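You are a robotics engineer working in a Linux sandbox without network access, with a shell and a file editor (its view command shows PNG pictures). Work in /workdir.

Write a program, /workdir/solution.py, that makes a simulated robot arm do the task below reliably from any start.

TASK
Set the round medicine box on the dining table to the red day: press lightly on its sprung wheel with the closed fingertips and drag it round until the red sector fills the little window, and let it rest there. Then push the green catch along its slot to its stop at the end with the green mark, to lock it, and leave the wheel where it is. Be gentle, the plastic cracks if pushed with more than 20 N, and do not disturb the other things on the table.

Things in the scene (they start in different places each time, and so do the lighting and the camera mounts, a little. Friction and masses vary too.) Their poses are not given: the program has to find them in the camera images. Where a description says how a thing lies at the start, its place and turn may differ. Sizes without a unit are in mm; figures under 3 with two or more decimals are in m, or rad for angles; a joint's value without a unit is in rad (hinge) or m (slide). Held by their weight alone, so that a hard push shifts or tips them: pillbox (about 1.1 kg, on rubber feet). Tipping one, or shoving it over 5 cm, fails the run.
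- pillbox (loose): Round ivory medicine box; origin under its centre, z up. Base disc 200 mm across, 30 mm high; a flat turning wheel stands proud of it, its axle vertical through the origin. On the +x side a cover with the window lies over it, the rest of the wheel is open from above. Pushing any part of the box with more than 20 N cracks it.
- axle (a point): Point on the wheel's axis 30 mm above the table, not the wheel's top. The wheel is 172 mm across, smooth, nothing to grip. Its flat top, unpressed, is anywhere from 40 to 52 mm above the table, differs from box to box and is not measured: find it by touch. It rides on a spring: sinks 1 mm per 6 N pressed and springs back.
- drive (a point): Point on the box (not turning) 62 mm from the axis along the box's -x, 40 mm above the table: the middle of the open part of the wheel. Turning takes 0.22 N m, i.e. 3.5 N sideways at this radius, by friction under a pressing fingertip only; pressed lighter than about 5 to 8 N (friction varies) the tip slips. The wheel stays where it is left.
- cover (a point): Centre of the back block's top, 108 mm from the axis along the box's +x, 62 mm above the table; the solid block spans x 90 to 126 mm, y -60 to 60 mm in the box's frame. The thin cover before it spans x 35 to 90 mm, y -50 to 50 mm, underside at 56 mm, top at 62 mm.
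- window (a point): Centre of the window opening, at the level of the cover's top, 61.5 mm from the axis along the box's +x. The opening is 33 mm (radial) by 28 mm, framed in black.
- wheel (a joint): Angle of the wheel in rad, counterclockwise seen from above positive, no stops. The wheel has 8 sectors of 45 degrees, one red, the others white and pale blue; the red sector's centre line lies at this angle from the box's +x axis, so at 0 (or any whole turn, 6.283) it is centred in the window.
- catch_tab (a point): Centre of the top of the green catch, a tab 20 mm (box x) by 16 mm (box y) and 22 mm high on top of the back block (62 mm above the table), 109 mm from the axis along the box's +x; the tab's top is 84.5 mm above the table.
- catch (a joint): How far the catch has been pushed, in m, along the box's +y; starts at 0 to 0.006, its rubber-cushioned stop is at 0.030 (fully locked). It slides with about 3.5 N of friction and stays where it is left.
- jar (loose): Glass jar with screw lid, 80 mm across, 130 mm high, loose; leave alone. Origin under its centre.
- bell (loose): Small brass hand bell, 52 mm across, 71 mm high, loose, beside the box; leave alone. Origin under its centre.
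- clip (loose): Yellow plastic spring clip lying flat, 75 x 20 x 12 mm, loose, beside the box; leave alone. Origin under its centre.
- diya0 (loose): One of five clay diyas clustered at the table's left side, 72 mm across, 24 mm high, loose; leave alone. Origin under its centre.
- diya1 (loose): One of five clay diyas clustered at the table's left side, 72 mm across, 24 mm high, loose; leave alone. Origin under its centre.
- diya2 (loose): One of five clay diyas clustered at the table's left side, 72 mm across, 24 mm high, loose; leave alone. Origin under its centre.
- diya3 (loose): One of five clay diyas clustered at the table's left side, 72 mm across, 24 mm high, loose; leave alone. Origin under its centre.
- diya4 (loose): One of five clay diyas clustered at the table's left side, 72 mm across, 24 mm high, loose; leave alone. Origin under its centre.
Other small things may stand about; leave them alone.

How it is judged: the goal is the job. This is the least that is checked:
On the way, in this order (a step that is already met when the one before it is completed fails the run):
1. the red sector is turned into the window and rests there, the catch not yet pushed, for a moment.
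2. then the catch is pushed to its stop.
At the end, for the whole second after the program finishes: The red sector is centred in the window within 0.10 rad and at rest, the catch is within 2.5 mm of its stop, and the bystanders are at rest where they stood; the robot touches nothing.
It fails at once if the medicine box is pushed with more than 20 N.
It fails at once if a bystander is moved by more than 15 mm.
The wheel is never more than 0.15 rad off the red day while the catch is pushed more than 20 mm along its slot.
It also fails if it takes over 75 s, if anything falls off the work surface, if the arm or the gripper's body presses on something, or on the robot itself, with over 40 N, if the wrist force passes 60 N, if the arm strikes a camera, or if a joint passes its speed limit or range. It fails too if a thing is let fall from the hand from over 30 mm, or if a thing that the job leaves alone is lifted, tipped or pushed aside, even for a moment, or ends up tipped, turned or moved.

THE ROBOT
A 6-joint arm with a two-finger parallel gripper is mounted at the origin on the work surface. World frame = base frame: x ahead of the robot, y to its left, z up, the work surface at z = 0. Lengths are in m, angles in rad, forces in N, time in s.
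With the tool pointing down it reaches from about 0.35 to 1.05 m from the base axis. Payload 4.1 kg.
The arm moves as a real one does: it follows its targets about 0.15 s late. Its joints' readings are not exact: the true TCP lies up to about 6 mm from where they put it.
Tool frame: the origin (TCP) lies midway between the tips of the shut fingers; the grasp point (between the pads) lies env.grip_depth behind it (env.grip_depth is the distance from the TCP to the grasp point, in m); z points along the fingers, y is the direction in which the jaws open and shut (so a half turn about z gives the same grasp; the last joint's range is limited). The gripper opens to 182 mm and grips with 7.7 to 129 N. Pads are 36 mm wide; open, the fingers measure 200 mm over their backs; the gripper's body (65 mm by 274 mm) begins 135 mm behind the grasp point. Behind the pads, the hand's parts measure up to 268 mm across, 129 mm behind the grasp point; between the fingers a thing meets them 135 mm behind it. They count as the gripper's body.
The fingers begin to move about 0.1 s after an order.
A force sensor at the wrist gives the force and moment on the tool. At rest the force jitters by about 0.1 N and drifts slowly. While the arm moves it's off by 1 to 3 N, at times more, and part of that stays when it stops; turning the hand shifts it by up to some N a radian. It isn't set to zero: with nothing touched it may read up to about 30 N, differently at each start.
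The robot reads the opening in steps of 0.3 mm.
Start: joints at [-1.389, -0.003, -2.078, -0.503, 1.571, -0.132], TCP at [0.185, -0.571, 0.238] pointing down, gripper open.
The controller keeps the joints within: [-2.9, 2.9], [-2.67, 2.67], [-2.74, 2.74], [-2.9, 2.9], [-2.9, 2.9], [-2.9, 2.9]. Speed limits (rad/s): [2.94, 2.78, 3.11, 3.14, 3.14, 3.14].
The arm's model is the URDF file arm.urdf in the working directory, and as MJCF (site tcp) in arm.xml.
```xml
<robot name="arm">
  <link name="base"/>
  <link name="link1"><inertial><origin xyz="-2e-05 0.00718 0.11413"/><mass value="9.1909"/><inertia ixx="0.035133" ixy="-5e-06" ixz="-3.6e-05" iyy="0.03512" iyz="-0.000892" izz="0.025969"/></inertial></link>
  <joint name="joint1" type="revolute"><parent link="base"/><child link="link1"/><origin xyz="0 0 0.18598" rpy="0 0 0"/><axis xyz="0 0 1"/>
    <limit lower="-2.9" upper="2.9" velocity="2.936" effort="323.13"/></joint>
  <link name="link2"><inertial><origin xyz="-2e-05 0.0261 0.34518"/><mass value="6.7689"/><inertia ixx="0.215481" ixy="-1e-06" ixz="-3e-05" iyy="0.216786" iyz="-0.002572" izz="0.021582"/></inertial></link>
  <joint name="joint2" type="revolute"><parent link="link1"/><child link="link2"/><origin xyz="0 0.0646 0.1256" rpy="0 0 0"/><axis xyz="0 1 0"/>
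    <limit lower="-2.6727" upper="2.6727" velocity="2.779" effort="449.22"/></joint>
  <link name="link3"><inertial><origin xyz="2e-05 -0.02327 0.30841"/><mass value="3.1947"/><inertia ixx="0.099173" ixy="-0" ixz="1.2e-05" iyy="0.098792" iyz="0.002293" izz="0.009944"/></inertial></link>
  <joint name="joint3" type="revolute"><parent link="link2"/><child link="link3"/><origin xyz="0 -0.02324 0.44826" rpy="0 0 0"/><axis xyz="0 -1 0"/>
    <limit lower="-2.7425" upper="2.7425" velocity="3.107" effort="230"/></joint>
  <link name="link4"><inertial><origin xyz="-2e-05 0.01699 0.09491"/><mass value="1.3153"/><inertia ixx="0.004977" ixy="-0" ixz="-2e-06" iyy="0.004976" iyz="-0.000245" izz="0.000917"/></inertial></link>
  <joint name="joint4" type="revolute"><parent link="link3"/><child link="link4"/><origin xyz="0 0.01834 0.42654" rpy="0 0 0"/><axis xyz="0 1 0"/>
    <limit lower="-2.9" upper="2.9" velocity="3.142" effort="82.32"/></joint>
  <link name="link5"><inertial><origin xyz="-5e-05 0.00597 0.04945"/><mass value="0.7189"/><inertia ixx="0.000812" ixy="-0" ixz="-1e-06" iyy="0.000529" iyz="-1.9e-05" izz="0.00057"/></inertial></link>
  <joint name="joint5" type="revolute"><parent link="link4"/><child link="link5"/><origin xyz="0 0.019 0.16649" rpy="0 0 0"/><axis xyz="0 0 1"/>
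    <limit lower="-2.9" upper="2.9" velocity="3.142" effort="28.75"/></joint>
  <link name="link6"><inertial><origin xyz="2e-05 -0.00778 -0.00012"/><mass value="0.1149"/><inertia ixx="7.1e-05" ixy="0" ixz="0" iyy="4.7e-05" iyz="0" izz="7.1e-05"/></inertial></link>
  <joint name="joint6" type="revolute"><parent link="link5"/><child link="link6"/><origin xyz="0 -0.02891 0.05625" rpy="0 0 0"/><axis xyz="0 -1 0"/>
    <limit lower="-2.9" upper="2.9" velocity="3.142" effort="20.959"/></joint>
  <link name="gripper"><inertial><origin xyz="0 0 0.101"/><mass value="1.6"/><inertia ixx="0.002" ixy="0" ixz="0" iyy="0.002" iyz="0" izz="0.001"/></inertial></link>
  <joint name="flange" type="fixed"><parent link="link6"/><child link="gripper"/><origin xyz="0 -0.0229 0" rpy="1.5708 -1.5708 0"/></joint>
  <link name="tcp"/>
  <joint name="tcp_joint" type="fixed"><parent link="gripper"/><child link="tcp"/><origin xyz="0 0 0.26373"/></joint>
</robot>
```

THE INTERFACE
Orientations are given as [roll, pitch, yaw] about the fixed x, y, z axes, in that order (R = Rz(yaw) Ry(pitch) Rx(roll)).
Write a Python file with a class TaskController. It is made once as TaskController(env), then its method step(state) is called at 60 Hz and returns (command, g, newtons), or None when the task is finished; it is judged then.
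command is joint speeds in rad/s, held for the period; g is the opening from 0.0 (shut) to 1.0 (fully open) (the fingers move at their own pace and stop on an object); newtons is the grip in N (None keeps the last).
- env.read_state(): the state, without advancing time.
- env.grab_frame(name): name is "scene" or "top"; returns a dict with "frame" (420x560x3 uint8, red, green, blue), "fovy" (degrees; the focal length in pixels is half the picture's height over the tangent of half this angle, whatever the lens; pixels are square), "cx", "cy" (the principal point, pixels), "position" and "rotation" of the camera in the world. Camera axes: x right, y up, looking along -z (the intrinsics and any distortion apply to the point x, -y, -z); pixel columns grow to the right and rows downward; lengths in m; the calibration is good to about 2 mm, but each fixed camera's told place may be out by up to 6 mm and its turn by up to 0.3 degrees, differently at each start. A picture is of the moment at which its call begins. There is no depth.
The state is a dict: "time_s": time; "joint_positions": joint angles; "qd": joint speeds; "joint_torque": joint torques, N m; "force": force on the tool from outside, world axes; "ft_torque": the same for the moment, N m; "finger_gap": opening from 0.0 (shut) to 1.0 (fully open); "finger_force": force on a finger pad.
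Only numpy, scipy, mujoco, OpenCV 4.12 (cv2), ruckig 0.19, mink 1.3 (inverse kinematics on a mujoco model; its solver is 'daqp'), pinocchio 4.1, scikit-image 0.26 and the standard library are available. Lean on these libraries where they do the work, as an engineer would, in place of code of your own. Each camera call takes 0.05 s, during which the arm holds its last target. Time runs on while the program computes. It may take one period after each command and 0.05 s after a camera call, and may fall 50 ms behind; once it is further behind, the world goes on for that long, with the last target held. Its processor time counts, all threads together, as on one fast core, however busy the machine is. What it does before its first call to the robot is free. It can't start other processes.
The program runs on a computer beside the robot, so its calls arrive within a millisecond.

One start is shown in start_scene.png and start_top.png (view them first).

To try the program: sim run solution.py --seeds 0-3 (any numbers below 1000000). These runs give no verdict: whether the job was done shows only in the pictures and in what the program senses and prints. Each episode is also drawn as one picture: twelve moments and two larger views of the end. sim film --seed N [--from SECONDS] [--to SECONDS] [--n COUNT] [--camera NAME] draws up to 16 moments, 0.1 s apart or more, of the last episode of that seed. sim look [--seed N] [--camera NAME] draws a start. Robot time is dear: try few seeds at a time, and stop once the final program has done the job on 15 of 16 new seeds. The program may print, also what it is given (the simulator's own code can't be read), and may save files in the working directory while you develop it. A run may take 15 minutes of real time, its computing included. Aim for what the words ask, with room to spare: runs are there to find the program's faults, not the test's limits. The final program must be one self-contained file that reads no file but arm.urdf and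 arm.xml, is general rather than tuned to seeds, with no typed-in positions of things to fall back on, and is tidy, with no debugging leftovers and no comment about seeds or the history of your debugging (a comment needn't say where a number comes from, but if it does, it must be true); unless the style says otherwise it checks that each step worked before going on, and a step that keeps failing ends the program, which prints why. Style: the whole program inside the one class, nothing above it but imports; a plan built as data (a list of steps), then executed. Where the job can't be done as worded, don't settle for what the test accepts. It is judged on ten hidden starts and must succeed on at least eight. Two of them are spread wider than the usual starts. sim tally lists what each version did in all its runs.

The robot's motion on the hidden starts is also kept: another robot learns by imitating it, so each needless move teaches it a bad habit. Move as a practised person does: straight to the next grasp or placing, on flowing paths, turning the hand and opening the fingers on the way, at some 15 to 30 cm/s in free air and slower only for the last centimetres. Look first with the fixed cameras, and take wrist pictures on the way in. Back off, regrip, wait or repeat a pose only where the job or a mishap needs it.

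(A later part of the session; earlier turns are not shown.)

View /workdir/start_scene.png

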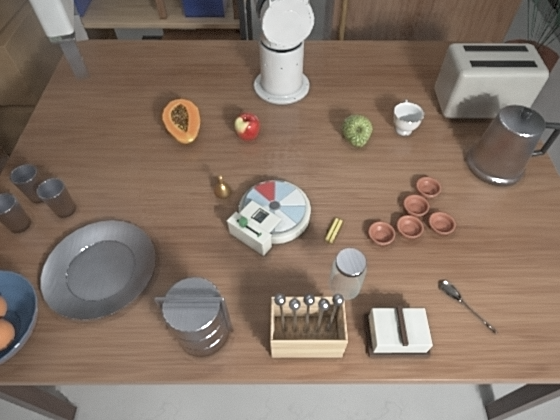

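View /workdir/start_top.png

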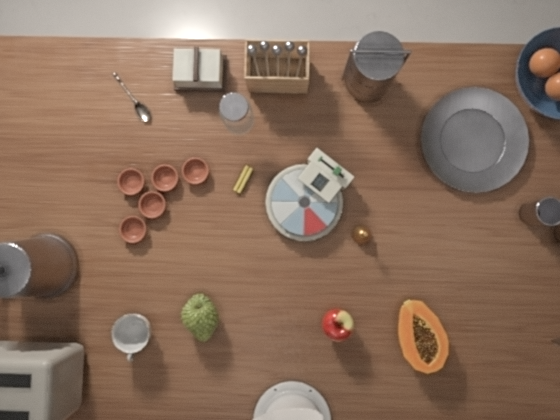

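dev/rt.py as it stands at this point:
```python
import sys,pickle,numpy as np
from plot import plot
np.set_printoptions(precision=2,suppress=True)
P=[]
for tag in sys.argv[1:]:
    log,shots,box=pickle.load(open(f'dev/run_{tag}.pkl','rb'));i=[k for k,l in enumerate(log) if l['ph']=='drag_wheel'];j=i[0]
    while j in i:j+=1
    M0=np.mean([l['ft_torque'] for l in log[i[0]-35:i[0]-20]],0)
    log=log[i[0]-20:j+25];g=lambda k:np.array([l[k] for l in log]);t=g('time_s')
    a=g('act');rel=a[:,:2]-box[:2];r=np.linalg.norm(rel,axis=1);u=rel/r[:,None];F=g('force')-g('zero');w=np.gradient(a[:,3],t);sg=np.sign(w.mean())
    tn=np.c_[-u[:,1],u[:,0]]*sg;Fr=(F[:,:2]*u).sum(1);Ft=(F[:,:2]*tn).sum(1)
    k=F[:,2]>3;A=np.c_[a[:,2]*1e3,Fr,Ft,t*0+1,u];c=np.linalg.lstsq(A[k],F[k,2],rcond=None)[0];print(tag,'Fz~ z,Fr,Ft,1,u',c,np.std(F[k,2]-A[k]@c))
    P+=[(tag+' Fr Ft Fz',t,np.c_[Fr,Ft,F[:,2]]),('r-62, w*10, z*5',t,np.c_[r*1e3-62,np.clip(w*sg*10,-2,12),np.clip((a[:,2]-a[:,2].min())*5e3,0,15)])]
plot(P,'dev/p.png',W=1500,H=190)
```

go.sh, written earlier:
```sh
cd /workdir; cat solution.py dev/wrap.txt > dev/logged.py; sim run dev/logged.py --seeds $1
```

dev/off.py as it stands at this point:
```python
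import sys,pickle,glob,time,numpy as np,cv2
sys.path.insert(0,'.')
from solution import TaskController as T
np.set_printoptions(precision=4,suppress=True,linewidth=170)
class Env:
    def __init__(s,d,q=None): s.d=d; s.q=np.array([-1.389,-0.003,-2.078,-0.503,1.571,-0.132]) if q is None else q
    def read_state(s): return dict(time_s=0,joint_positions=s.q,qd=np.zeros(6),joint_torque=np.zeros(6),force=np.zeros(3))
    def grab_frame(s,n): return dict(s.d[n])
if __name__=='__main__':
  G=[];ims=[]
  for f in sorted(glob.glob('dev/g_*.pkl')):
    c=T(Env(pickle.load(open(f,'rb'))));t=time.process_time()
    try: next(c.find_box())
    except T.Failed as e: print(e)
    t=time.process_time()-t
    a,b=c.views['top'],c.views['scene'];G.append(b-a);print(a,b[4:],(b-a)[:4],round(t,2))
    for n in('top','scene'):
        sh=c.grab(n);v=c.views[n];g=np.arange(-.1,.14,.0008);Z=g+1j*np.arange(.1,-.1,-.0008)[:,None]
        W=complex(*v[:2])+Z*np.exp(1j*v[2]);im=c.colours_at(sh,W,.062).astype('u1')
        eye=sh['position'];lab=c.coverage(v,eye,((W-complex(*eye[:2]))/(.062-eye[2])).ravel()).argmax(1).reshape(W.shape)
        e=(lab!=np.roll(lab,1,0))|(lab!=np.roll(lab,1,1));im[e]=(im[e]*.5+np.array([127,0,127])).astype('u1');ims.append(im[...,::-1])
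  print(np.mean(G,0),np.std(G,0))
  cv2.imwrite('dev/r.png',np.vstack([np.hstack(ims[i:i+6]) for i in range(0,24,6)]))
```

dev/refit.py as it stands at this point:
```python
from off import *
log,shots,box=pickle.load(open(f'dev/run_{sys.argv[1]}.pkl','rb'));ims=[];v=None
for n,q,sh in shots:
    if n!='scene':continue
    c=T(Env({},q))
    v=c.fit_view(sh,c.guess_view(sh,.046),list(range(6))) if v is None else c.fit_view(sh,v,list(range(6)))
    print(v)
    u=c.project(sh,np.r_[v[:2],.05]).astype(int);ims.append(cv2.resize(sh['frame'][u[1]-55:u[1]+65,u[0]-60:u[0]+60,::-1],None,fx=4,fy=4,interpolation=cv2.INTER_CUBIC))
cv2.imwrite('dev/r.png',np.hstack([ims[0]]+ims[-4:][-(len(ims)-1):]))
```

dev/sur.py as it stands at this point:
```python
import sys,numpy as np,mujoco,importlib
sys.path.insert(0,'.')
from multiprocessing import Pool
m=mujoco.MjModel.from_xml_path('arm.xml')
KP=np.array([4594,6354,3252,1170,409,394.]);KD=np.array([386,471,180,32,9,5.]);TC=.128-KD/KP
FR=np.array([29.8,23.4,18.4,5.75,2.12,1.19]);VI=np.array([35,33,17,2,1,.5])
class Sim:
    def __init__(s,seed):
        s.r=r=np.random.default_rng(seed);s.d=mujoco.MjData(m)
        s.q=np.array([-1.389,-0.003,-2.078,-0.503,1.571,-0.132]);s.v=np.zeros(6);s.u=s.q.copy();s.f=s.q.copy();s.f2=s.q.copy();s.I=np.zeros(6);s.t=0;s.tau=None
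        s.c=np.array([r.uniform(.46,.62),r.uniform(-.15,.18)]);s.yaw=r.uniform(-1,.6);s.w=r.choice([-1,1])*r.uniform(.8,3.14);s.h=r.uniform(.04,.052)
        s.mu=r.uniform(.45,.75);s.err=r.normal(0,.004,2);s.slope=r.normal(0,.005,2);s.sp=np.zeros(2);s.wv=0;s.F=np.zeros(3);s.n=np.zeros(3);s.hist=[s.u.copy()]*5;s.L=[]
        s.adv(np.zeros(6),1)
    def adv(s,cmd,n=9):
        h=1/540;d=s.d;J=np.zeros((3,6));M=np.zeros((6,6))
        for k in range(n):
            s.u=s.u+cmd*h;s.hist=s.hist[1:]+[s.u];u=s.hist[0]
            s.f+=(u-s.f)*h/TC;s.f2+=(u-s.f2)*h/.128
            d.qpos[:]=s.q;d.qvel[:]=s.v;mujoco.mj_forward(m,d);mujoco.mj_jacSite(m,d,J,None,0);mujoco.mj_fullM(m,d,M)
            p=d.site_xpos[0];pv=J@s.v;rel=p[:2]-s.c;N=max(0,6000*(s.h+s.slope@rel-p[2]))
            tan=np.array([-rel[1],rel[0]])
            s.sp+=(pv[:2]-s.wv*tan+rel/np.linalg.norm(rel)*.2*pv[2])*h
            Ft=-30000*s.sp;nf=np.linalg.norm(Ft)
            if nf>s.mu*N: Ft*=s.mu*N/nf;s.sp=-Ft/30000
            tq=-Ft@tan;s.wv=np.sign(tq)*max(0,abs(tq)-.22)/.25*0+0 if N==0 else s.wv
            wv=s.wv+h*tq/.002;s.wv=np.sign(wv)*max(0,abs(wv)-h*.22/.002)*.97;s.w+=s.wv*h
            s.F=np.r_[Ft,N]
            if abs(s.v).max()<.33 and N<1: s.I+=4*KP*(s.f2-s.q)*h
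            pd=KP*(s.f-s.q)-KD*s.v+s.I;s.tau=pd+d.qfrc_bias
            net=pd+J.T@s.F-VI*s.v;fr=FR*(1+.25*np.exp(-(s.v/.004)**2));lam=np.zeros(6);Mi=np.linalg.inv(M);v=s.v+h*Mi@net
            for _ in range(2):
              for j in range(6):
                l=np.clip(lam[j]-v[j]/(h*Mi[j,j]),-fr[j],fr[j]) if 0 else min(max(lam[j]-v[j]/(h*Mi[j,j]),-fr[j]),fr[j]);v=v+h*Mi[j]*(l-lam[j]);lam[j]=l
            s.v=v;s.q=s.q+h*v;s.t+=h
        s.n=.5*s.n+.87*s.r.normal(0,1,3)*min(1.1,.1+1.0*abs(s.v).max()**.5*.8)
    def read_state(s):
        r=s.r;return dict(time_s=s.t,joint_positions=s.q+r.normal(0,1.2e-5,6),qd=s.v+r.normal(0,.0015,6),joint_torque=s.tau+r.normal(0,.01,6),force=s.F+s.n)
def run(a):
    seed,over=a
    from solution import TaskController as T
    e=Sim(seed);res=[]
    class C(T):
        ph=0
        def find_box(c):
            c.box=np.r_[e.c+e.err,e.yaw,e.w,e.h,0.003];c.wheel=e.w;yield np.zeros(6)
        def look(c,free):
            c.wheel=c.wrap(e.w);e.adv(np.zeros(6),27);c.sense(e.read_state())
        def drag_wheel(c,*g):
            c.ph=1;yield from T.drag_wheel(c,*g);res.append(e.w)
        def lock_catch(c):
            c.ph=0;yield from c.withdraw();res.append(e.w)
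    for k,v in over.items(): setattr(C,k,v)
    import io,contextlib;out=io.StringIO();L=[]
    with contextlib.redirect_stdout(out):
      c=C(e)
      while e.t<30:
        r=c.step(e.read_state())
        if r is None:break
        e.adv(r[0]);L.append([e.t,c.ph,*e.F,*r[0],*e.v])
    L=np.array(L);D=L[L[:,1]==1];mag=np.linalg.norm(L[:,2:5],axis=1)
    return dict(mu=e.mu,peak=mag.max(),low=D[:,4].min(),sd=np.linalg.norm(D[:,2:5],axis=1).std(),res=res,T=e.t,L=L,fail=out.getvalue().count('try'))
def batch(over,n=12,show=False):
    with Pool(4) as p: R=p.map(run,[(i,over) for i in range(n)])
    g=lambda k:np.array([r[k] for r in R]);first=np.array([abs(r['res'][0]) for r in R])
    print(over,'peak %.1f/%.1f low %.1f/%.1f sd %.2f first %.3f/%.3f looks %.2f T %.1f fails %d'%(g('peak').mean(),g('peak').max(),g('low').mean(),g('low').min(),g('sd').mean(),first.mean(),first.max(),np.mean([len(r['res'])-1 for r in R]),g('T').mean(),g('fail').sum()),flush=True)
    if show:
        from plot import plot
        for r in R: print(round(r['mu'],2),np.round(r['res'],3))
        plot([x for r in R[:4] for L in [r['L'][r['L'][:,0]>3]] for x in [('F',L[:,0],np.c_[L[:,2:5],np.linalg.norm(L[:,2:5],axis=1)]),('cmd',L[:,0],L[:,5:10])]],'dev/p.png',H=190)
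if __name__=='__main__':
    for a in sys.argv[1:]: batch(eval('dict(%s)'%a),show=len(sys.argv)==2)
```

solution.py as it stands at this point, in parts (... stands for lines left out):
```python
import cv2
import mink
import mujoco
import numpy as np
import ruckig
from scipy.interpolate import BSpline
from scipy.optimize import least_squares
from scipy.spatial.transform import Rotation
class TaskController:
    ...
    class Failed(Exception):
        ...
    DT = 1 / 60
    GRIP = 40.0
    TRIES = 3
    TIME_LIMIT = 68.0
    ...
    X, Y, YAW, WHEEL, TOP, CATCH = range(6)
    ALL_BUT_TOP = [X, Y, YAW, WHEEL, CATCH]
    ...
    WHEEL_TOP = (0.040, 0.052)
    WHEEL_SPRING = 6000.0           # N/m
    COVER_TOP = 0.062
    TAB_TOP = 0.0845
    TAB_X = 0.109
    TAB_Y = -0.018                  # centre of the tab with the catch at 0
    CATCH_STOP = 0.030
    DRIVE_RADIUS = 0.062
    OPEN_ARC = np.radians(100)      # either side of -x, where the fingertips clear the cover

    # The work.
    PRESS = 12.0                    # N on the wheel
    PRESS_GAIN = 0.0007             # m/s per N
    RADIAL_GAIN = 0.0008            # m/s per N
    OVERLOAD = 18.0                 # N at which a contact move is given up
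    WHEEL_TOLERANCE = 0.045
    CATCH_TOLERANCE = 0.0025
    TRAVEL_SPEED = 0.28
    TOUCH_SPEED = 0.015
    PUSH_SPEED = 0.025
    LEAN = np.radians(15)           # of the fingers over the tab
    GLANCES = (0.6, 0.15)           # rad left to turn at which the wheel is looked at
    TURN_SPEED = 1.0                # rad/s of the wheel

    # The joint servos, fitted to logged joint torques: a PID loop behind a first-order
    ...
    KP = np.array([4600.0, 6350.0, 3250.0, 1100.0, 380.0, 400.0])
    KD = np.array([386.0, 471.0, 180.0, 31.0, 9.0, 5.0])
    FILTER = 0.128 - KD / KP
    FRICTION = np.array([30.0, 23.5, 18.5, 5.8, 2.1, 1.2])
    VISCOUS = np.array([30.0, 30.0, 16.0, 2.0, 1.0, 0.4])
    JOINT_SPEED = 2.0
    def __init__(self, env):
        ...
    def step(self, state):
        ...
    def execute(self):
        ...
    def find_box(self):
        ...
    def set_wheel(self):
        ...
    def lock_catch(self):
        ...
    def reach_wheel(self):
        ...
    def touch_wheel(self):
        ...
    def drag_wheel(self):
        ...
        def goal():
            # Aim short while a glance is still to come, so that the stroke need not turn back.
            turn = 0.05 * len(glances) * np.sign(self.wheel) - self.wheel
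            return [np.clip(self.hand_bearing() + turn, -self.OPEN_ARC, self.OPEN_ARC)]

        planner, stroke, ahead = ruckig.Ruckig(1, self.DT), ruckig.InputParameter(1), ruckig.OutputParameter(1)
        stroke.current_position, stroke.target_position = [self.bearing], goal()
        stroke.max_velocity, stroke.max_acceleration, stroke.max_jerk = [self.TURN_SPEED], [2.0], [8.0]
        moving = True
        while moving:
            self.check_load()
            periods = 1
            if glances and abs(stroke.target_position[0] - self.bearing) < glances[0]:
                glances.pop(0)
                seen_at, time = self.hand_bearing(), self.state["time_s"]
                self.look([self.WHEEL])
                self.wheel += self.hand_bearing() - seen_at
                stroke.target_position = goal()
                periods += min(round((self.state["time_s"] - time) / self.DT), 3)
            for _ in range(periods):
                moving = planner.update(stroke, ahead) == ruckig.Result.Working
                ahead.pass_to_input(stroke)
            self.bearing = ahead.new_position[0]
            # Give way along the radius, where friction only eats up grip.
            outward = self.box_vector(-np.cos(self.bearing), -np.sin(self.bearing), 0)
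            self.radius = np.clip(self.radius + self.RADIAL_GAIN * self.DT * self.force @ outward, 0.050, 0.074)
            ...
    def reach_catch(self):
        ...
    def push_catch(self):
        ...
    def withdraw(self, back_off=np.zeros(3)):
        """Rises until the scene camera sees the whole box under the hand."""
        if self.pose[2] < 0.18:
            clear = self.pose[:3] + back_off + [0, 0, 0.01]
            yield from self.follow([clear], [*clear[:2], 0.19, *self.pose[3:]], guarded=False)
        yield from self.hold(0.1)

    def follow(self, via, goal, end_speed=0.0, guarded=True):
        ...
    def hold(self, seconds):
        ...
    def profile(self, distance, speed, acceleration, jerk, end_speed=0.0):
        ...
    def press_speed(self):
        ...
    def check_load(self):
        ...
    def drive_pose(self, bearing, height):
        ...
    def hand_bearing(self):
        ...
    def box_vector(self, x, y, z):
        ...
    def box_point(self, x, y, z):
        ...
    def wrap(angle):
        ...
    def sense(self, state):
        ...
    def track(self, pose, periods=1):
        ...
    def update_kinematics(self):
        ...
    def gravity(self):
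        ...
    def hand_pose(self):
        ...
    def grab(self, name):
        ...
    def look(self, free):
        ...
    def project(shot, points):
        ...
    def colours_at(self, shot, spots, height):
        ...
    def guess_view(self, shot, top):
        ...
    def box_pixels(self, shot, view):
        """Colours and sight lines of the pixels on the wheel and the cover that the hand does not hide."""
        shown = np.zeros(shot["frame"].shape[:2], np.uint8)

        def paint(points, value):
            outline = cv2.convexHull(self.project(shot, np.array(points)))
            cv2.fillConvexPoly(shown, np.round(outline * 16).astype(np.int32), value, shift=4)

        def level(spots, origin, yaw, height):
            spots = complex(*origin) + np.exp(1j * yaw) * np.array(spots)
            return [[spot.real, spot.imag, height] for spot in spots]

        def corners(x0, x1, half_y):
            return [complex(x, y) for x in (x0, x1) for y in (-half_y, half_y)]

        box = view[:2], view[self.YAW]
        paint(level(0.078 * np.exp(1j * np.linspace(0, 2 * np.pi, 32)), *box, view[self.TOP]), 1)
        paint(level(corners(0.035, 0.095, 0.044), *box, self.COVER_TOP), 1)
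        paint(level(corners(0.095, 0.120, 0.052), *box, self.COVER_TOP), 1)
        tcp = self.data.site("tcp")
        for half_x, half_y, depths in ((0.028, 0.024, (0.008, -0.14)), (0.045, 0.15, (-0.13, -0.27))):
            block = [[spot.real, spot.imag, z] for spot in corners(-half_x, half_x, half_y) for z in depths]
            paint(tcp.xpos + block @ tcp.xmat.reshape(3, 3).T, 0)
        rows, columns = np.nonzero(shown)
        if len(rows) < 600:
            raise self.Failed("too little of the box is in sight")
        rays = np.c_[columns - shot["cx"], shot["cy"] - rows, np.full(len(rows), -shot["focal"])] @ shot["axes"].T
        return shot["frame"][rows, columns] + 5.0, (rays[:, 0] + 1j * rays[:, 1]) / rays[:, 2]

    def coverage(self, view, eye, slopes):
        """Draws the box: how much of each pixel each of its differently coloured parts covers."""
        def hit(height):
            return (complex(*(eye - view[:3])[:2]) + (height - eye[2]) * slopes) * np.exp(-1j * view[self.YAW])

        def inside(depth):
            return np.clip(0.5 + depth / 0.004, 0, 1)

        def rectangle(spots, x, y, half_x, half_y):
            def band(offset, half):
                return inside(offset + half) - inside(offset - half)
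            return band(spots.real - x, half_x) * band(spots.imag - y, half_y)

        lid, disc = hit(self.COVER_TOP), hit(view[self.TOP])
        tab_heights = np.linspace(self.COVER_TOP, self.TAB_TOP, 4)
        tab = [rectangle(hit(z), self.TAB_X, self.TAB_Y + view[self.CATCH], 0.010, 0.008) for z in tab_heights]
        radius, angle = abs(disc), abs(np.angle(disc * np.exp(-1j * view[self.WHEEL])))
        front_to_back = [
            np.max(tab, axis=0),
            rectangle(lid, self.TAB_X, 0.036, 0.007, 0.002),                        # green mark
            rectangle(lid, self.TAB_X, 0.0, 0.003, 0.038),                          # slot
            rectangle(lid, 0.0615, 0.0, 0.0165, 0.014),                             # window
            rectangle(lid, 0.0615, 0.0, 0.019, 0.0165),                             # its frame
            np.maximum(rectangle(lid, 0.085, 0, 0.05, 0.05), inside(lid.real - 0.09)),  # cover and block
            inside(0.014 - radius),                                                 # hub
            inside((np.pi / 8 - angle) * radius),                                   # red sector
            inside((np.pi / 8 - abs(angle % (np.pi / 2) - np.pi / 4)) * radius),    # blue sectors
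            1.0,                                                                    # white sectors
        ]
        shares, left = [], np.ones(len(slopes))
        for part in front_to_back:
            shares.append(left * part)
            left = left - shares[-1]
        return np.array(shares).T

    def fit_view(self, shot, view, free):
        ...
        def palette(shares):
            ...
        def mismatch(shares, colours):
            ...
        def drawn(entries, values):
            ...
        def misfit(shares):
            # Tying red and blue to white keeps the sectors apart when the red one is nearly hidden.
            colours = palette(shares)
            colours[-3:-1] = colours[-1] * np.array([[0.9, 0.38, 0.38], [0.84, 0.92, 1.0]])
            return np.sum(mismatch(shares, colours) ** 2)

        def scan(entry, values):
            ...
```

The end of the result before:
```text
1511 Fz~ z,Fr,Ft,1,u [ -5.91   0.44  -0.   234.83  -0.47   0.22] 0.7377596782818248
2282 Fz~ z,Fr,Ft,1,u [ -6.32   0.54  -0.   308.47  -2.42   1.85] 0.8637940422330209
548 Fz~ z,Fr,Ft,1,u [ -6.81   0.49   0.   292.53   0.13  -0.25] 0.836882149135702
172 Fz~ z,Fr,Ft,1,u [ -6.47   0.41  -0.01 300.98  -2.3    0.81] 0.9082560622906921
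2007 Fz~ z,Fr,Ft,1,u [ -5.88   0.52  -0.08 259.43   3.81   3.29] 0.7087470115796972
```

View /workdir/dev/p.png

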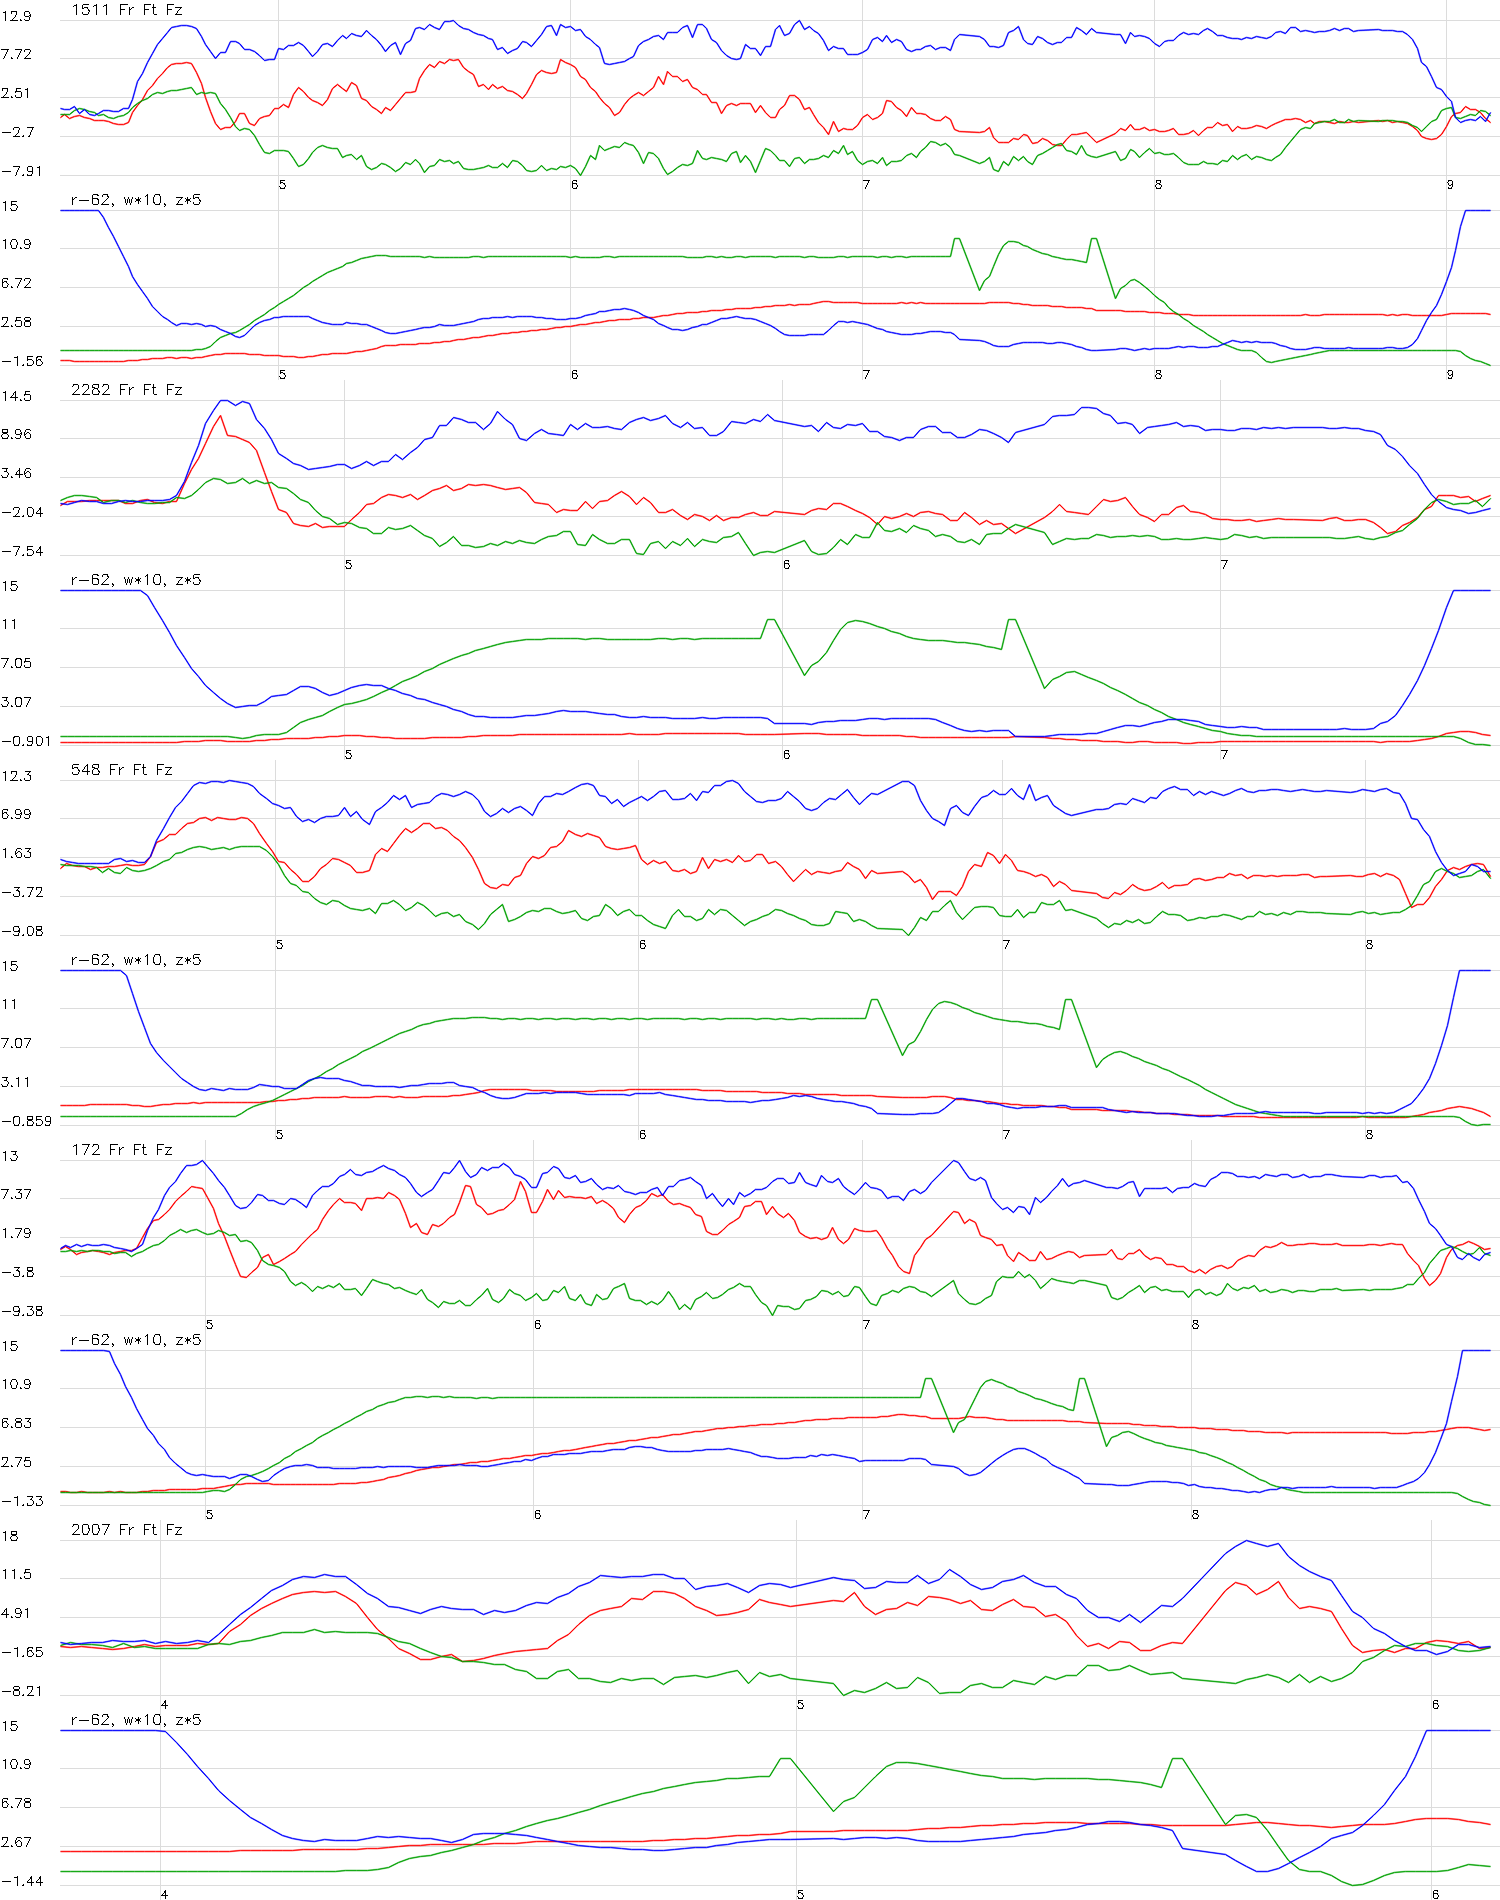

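```bash
cd /workdir; python3 - <<'E'
s=open('solution.py').read()
def rep(a,b):
    global s
    assert a in s,a
    s=s.replace(a,b)
def cut(a,b,new):
    global s
    i=s.index(a);j=s.index(b,i);s=s[:i]+new+s[j:]
rep("    DRIVE_RADIUS = 0.062\n","    DRIVE_RADIUS = 0.062 + 0.018    # of the TCP: the 36 mm wide tips bear on their inner edge\n")
rep("self.force @ outward, 0.050, 0.074)","self.force @ outward, 0.068, 0.090)")
rep("PRESS = 12.0","PRESS = 10.5")
rep("TOUCH_SPEED = 0.015","TOUCH_SPEED = 0.012")
rep('''        radius, angle = abs(disc), abs(np.angle(disc * np.exp(-1j * view[self.WHEEL])))
''','''        radius, angle = abs(disc), abs(np.angle(disc * np.exp(-1j * view[self.WHEEL])))
        window, red = rectangle(lid, 0.0615, 0.0, 0.0165, 0.014), inside((np.pi / 8 - angle) * radius)
''')
cut("            rectangle(lid, self.TAB_X, 0.036","        ]\n        shares",'''            rectangle(lid, self.TAB_X, 0.036, 0.007, 0.002),                        # green mark
            rectangle(lid, self.TAB_X, 0.0, 0.003, 0.038),                          # slot
            window * red,
            window,
            rectangle(lid, 0.0615, 0.0, 0.019, 0.0165),                             # window frame
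            rectangle(lid, 0.085, 0.0, 0.05, 0.05),                                 # cover
            inside(lid.real - 0.09),                                                # block
            inside(0.014 - radius),                                                 # hub
            red,
            inside((np.pi / 8 - abs(angle % (np.pi / 2) - np.pi / 4)) * radius),    # blue sectors
            1.0,                                                                    # white sectors
''')
rep('''            rectangle(lid, 0.085, 0.0, 0.05, 0.05),                                 # cover
            inside(lid.real - 0.09),                                                # block
''','''            np.maximum(rectangle(lid, 0.085, 0, 0.05, 0.05), inside(lid.real - 0.09)),  # cover and block
''')
rep('''            colours[-3:-1] = colours[-1] * np.array([[0.9, 0.38, 0.38], [0.84, 0.92, 1.0]])
''','''            for part, tint in self.TINTS.items():
                colours[part] = colours[-1] * tint
''')
rep("            # Tying red and blue to white keeps the sectors apart when the red one is nearly hidden.\n","            # With free colours, a hidden red sector would fit as well a quarter turn away.\n")
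rep("    # The work.\n",'''    # Colours relative to the white sectors', by place in coverage(): red and other sectors
    # in the window's shade, the red sector, the blue sectors.
    TINTS = {3: (0.42, 0.2, 0.2), 4: (0.45, 0.48, 0.5), 8: (0.9, 0.38, 0.38), 9: (0.84, 0.92, 1.0)}

    # The work.
''')
open('solution.py','w').write(s)
s=open('dev/off.py').read()
s=s[:s.index("if __name__")]+'''if __name__=='__main__':
  for f in sorted(glob.glob('dev/g_*.pkl')):
    c=T(Env(pickle.load(open(f,'rb'))))
    try: next(c.find_box())
    except T.Failed as e: print(e)
    print(c.box,2*(c.scene_view-c.box))
'''
open('dev/off.py','w').write(s)
E
python3 dev/off.py; sed -i 's/c.fit_view(sh,v,list(range(6)))/c.fit_view(sh,v,c.ALL_BUT_TOP)/' dev/refit.py; for t in 1511 2282 548 172 2007; do python3 dev/refit.py $t; echo; done;  bash dev/go.sh 2-3; python3 dev/rt.py 172 2007
```

View /workdir/dev/p.png

```text
[0.6065 0.0579 0.4433 2.2363 0.0444 0.0058] [ 0.0078 -0.0086  0.0022 -0.0049  0.     -0.0001]
[ 0.4897 -0.0627 -0.5858 -1.6164  0.0531  0.0041] [-0.0137 -0.0006 -0.0081  0.0145  0.      0.0019]
[ 0.5309 -0.0549  0.4289  1.1507  0.044   0.002 ] [ 0.0005  0.0033  0.0015  0.0007  0.     -0.    ]
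[ 0.5393  0.0014 -0.2636 -2.6481  0.0494  0.0011] [-0.0063  0.0052 -0.001   0.0075  0.      0.0013]
[ 0.6016 -0.0866 -0.5304 -0.7605  0.048   0.0046] [ 0.0039  0.0021  0.0042 -0.0071  0.      0.0004]
[ 0.5672  0.1001 -0.5167  2.1837  0.0517  0.0005] [-0.003   0.0051 -0.008   0.0001  0.      0.0002]
[ 0.4797 -0.0967 -0.097   0.9425  0.045   0.001 ] [ 0.     -0.0045  0.0043  0.0108  0.      0.0003]
[ 0.5195 -0.1153 -0.7952 -2.6249  0.0475  0.0043] [-0.0005 -0.0013  0.0042  0.0021  0.     -0.    ]
[ 0.5473 -0.1107 -0.3274 -3.0761  0.0417  0.0039] [0.003  0.005  0.0011 0.0057 0.     0.0018]
[ 0.5735  0.1729  0.1728 -1.3244  0.0446  0.0021] [ 0.0066  0.0007 -0.0058  0.0013  0.      0.0003]
[ 0.5871 -0.0118  0.0638 -2.093   0.051   0.0048] [-0.0097  0.002  -0.001   0.0044  0.     -0.    ]
[ 0.5378 -0.0787 -0.9288  1.433   0.0514  0.0009] [ 0.0019 -0.0035  0.0074 -0.0091  0.      0.0007]
[ 0.5488 -0.1082 -0.327  -3.0727  0.0417  0.0049]
[ 0.5487 -0.1084 -0.3275 -0.6902  0.0417  0.005 ]
[ 0.5488 -0.1081 -0.326  -0.2064  0.0417  0.0045]
[ 0.5488 -0.1081 -0.3277  0.0375  0.0417  0.0047]
[ 0.5493 -0.1071 -0.3154 -3.0871  0.0417  0.0297]

[ 0.4829 -0.0629 -0.5902 -1.6082  0.0531  0.0043]
[ 0.4831 -0.0625 -0.6001 -0.7591  0.0531  0.0041]
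[ 0.4833 -0.0625 -0.5901 -0.2078  0.0531  0.0044]
[ 0.4832 -0.0626 -0.5906  0.0075  0.0531  0.0045]
[ 0.4834 -0.0628 -0.5781  0.1392  0.0531  0.0305]

[0.6104 0.0536 0.4442 2.2341 0.0443 0.0056]
[0.611  0.0527 0.4615 0.746  0.0443 0.0048]
[0.6109 0.0528 0.4548 0.2172 0.0443 0.0056]
[ 0.6109  0.0529  0.4557 -0.0205  0.0443  0.0055]
[ 0.6105  0.0542  0.4486 -0.0102  0.0443  0.0311]

[ 0.5361  0.0038 -0.2626 -2.6476  0.0493  0.0017]
[ 0.536   0.0035 -0.2622 -0.6914  0.0493  0.0016]
[ 0.5362  0.0034 -0.2585 -0.272   0.0493  0.0006]
[ 0.5361  0.0035 -0.258   0.0216  0.0493  0.0005]
[ 0.5367  0.0038 -0.2556  0.0379  0.0493  0.0295]

[ 0.5312 -0.0533  0.4304  1.1503  0.0441  0.0019]
[ 0.5312 -0.0534  0.4308  0.8465  0.0441  0.0021]
[ 0.5314 -0.0523  0.4197  0.4181  0.0441  0.0027]
[ 0.5321 -0.0521  0.4216 -0.0064  0.0441  0.0028]
[ 0.5314 -0.0511  0.4373 -0.0174  0.0441  0.0304]

seed 2: ran (15.42 s, 0.11 s of it while the program computed)
  peaks (forces smoothed over 0.04 s; joint_speed as a share of its limit): {'wrist_N': 14.06, 'joint_speed': 0.63}
  printed:
    tag 172
      t=0.00 view [ 0.5361  0.0038 -0.2626 -2.6476  0.0493  0.0017] cpu 0.05
      t=0.00 view [ 0.5425 -0.0012 -0.2624 -2.6527  0.0493  0.0003] cpu 0.06
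      t=7.54 view [ 0.5361  0.0038 -0.2626 -0.6791  0.0482  0.0017] cpu 0.02
      t=7.99 view [ 0.5361  0.0038 -0.2626 -0.1883  0.0482  0.0017] cpu 0.02
      t=8.61 view [ 0.5361  0.0038 -0.2626  0.0144  0.0478  0.0017] cpu 0.02
      t=14.07 view [ 0.5366  0.0041 -0.2542  0.0055  0.0493  0.029 ] cpu 0.04
    done: wheel +0.006 rad from red, catch at 29.0 mm
      drag Fz 5.3..11.2 herr -0.0029 Fend [-0.   0.1 -0.4]
seed 3: ran (13.91 s, 0.11 s of it while the program computed)
  peaks (forces smoothed over 0.04 s; joint_speed as a share of its limit): {'wrist_N': 13.81, 'joint_speed': 0.42}
  printed:
    tag 2007
      t=0.00 view [ 0.5312 -0.0533  0.4304  1.1503  0.0441  0.0019] cpu 0.05
      t=0.00 view [ 0.5307 -0.0567  0.4289  1.1497  0.0441  0.0024] cpu 0.05
      t=5.17 view [ 0.5312 -0.0533  0.4304  0.8199  0.0424  0.0019] cpu 0.02
      t=5.76 view [ 0.5312 -0.0533  0.4304  0.229   0.0424  0.0019] cpu 0.02
      t=6.44 view [ 0.5312 -0.0533  0.4304 -0.0118  0.0431  0.0019] cpu 0.02
      t=12.56 view [ 0.5306 -0.0519  0.4397 -0.0082  0.0441  0.03  ] cpu 0.04
    done: wheel -0.008 rad from red, catch at 30.0 mm
      drag Fz 4.6..10.7 herr -0.0010 Fend [-0.2  0.1 -0.5]
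seed 2 drawn, picture: /workdir/pics/film_24_2.png
seed 3 drawn, picture: /workdir/pics/film_24_3.png
2 run
172 Fz~ z,Fr,Ft,1,u [ -3.52   0.29  -0.07 164.12  -1.15   0.7 ] 0.9175518948575924
2007 Fz~ z,Fr,Ft,1,u [ -2.71   0.34   0.11 114.11  -5.72  -2.45] 0.6312632439307628
```

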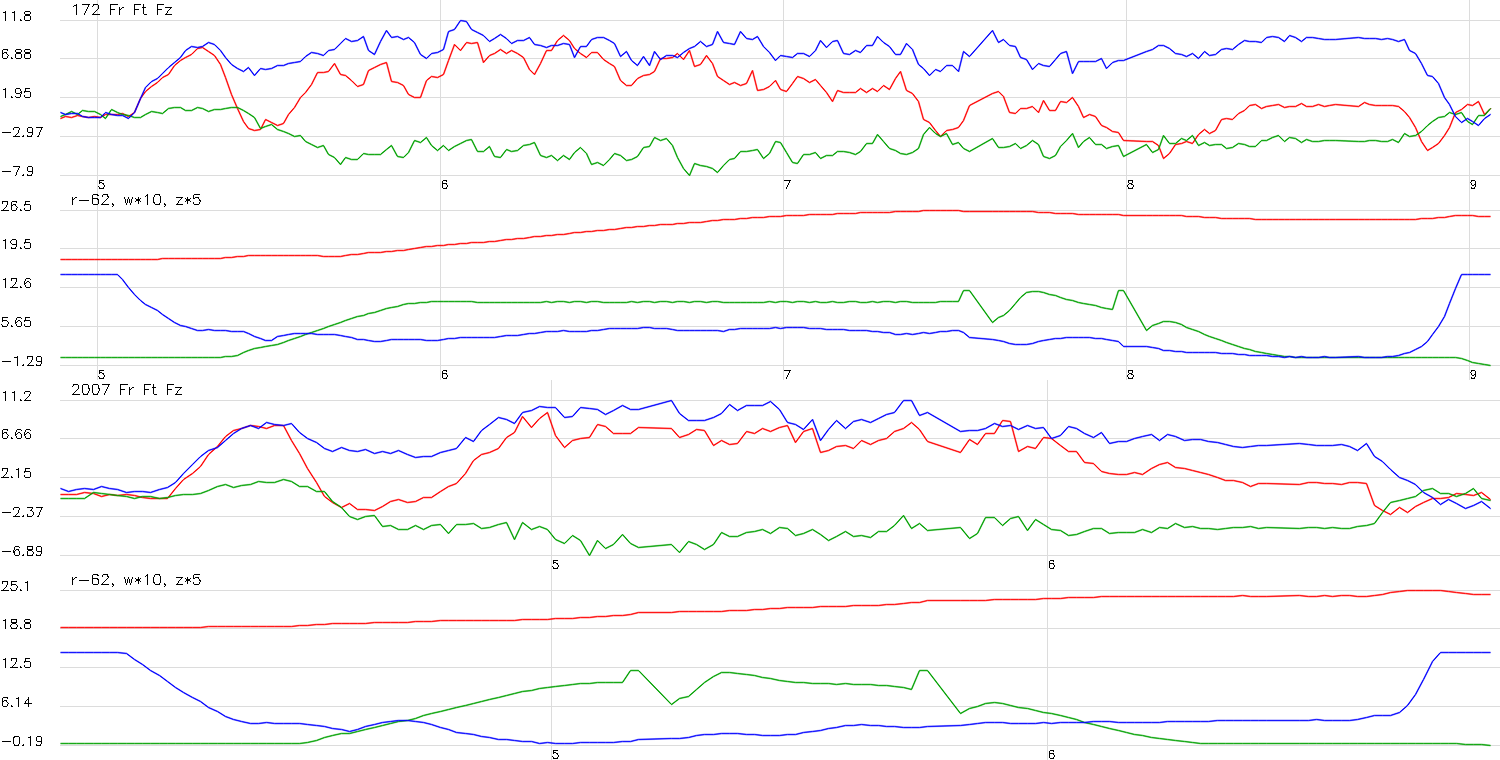

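```bash
cd /workdir; cat > dev/dbg.py <<'E'
from off import *
ims=[]
for tag in sys.argv[1:]:
    log,shots,box=pickle.load(open(f'dev/run_{tag}.pkl','rb'))
    n,q,sh=shots[0];c=T(Env({},q));v=c.fit_view(sh,c.guess_view(sh,.046),list(range(6)))
    row=[]
    for n,q,sh in shots[-2:]:
        c=T(Env({},q));w=c.fit_view(sh,v,c.ALL_BUT_TOP);print(w)
        seen,sl=c.box_pixels(sh,w);eye=sh['position'];P=complex(*eye[:2])+(0-eye[2])*sl
        uv=np.round(c.project(sh,np.c_[P.real,P.imag,P.real*0])).astype(int);S=c.coverage(w,eye,sl);col=np.linalg.lstsq(S,seen,rcond=None)[0];print((col/col[-1])[[3,4,8,9]].ravel())
        u=c.project(sh,np.r_[v[:2],.05]).astype(int)
        for val in (None,seen-5,S@col):
            im=sh['frame'].copy() if val is None else sh['frame']//4
            if val is not None: im[uv[:,1],uv[:,0]]=np.clip(val,0,255)
            row.append(cv2.resize(im[u[1]-40:u[1]+55,u[0]-50:u[0]+50,::-1],None,fx=3,fy=3,interpolation=0))
    ims.append(np.hstack(row))
cv2.imwrite('dev/r.png',np.vstack(ims))
E
python3 dev/dbg.py 1511 2282 548 172
```

View /workdir/dev/r.png

```text
[ 0.5488 -0.1081 -0.3277  0.0366  0.0417  0.0047]
[0.4577 0.354  0.3373 0.7486 0.7171 0.6983 0.6252 0.552  0.5483 0.799  0.8395 0.8738]
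[ 0.5493 -0.1071 -0.3155 -3.087   0.0417  0.0297]
[-0.      0.     -0.      0.4964  0.3987  0.382   0.6741  0.6878  0.7008  0.7949  0.8277  0.8532]
[ 0.4831 -0.0627 -0.5913  0.0026  0.0531  0.004 ]
[0.5386 0.3735 0.3578 0.789  0.9537 0.896  0.7162 0.5662 0.5676 0.8081 0.8507 0.8863]
[ 0.4834 -0.0628 -0.578   0.1391  0.0531  0.0305]
[0.5092 0.347  0.3315 0.6058 0.5518 0.5245 0.7403 0.5862 0.5806 0.8366 0.8611 0.8808]
[ 0.6109  0.0529  0.4513 -0.0162  0.0443  0.0058]
[0.5152 0.3274 0.3174 0.7808 0.7683 0.7361 0.3914 0.3175 0.3177 0.7234 0.7693 0.8054]
[ 0.6105  0.0541  0.4552 -0.0168  0.0443  0.0305]
[0.5271 0.3187 0.3084 0.5306 0.7607 0.7022 0.4076 0.3311 0.3286 0.7439 0.7923 0.8305]
[ 0.5363  0.004  -0.2591  0.0083  0.0493  0.0009]
[0.3862 0.2421 0.2309 0.6954 0.8053 0.7497 0.6081 0.4869 0.4893 0.7625 0.8076 0.8438]
[ 0.5366  0.0041 -0.2542  0.0055  0.0493  0.029 ]
[0.4012 0.2428 0.231  0.6953 0.8198 0.7604 0.6331 0.5072 0.5082 0.7597 0.8    0.8319]
```

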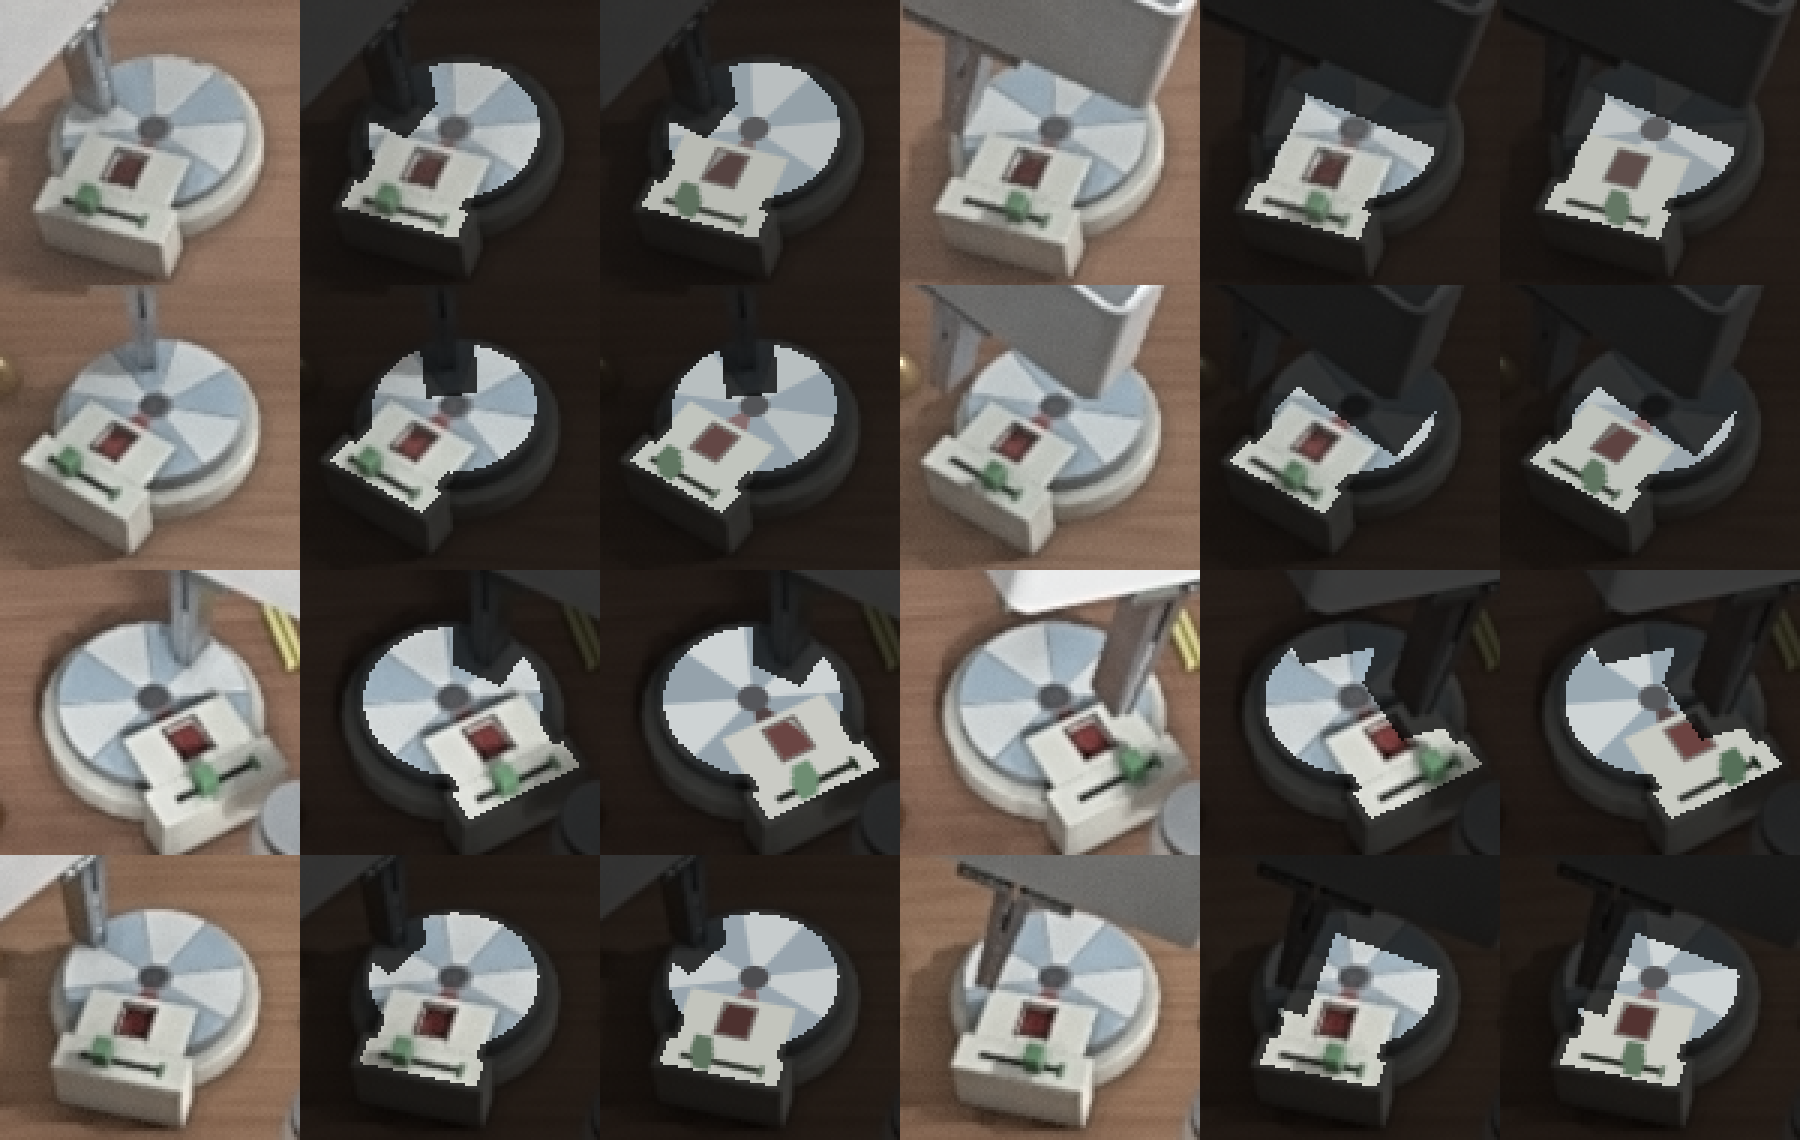

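```bash
cd /workdir; python3 - <<'E'
s=open('solution.py').read()
def rep(a,b):
    global s
    assert a in s,a
    s=s.replace(a,b)
rep("3: (0.42, 0.2, 0.2), 4: (0.45, 0.48, 0.5), 8: (0.9, 0.38, 0.38), 9: (0.84, 0.92, 1.0)","3: (0.45, 0.27, 0.26), 4: (0.46, 0.48, 0.48), 8: (0.8, 0.42, 0.42), 9: (0.8, 0.87, 0.93)")
rep("if self.pose[2] < 0.18:","if self.pose[2] < 0.2:")
rep("0.19, *self.pose[3:]]","0.21, self.pose[3], 0.0]")
rep("(0.045, 0.15, (-0.13, -0.27))","(0.04, 0.145, (-0.138, -0.27))")
rep("PRESS = 10.5","PRESS = 11.5")
open('solution.py','w').write(s)
E
cat > dev/marg.py <<'E'
from off import *
ch=np.array([[0.12, 0.12, 0.12], [0.6, -0.6, 0.0], [-0.5, -0.5, 1.0]]).T
for f in sorted(glob.glob('dev/run_*.pkl')):
    log,shots,box=pickle.load(open(f,'rb'))
    n,q,sh=shots[0];c=T(Env({},q));v=c.fit_view(sh,c.guess_view(sh,.046),list(range(6)));out=[]
    for n,q,sh in [shots[0]]+shots[2:]:
        c=T(Env({},q));w=c.fit_view(sh,v,[3] if sh is not shots[-1][2] else c.ALL_BUT_TOP);seen,sl=c.box_pixels(sh,w);C=[]
        for k in range(8):
            x=w.copy();x[3]+=k*np.pi/4;S=c.coverage(x,sh['position'],sl);col=np.linalg.solve(S.T@S+1e-3*np.eye(11),S.T@seen)
            for p,t in c.TINTS.items(): col[p]=col[-1]*t
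            C.append(np.sum((np.log(seen/np.maximum(S@col,5))@ch)**2))
        out.append('%.3f (%.1f|%.1f)'%(w[3],C[0],min(C[1:])))
    print(f[8:],*out)
E
python3 dev/marg.py
python3 - <<'E'
s=open('dev/sur.py').read()
s=s.replace("N=max(0,6000*(s.h+s.slope@rel-p[2]))","u_=rel/np.linalg.norm(rel);N=max(0,3300*(s.h+s.slope@rel-p[2])+.33*(s.F[:2]@u_)) if p[2]<s.h+.001 else 0")
s=s.replace("*.2*pv[2]","*.35*pv[2]").replace("abs(wv)-h*.22/.002","abs(wv)-h*.29/.002").replace("s.mu=r.uniform(.45,.75)","s.mu=r.uniform(.44,.85)")
open('dev/sur.py','w').write(s)
E
export OMP_NUM_THREADS=1 OPENBLAS_NUM_THREADS=1; python3 dev/sur.py "" "PRESS_GAIN=.001" "PRESS_GAIN=.0005" "RADIAL_GAIN=.0012" "RADIAL_GAIN=.0004" "TURN_SPEED=.8"; python3 dev/sur.py ""
```

```text
1511.pkl -3.073 (9.8|64.2) -0.692 (11.0|21.3) -0.206 (11.1|28.4) 0.036 (9.6|27.9) 0.059 (8.2|19.3)
172.pkl -2.647 (8.4|75.9) -0.675 (11.1|60.9) -0.190 (12.1|75.4) 0.012 (10.6|73.3) 0.003 (8.3|37.8)
2007.pkl 1.148 (9.6|53.0) 0.803 (9.5|42.2) 0.236 (11.0|73.4) -0.005 (12.2|82.3) -0.008 (9.1|31.9)
2282.pkl -1.608 (9.9|81.6) -0.767 (13.1|47.4) -0.202 (11.9|49.3) 0.003 (10.8|50.4) 0.008 (8.1|14.4)
548.pkl 2.234 (15.0|102.5) 0.776 (18.0|70.9) 0.234 (17.8|84.4) -0.007 (17.5|83.3) -0.016 (15.1|35.3)
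{} peak 13.8/14.9 low 6.8/5.8 sd 1.29 first 0.009/0.021 looks 1.00 T 9.3 fails 0
{'PRESS_GAIN': 0.001} peak 14.0/15.2 low 6.8/6.0 sd 1.30 first 0.009/0.019 looks 1.00 T 9.2 fails 0
{'PRESS_GAIN': 0.0005} peak 13.5/14.5 low 6.4/5.4 sd 1.38 first 0.009/0.021 looks 1.00 T 9.3 fails 0
{'RADIAL_GAIN': 0.0012} peak 14.2/15.3 low 6.7/5.6 sd 1.38 first 0.007/0.020 looks 1.00 T 9.2 fails 0
{'RADIAL_GAIN': 0.0004} peak 13.4/14.4 low 7.1/6.3 sd 1.24 first 0.009/0.021 looks 1.00 T 9.3 fails 0
{'TURN_SPEED': 0.8} peak 13.9/14.9 low 6.8/5.8 sd 1.25 first 0.009/0.027 looks 1.00 T 9.6 fails 0
{} peak 13.8/14.9 low 6.8/5.8 sd 1.29 first 0.009/0.021 looks 1.00 T 9.3 fails 0
0.69 [0.011 0.011]
0.78 [0.001 0.   ]
0.52 [0.006 0.006]
0.64 [0.014 0.014]
0.77 [-0.008 -0.008]
0.61 [0.006 0.006]
0.72 [0.011 0.01 ]
0.44 [-0.021 -0.021]
0.62 [0.009 0.009]
0.79 [-0.01 -0.01]
0.72 [-0.007 -0.007]
0.47 [0.003 0.003]
```

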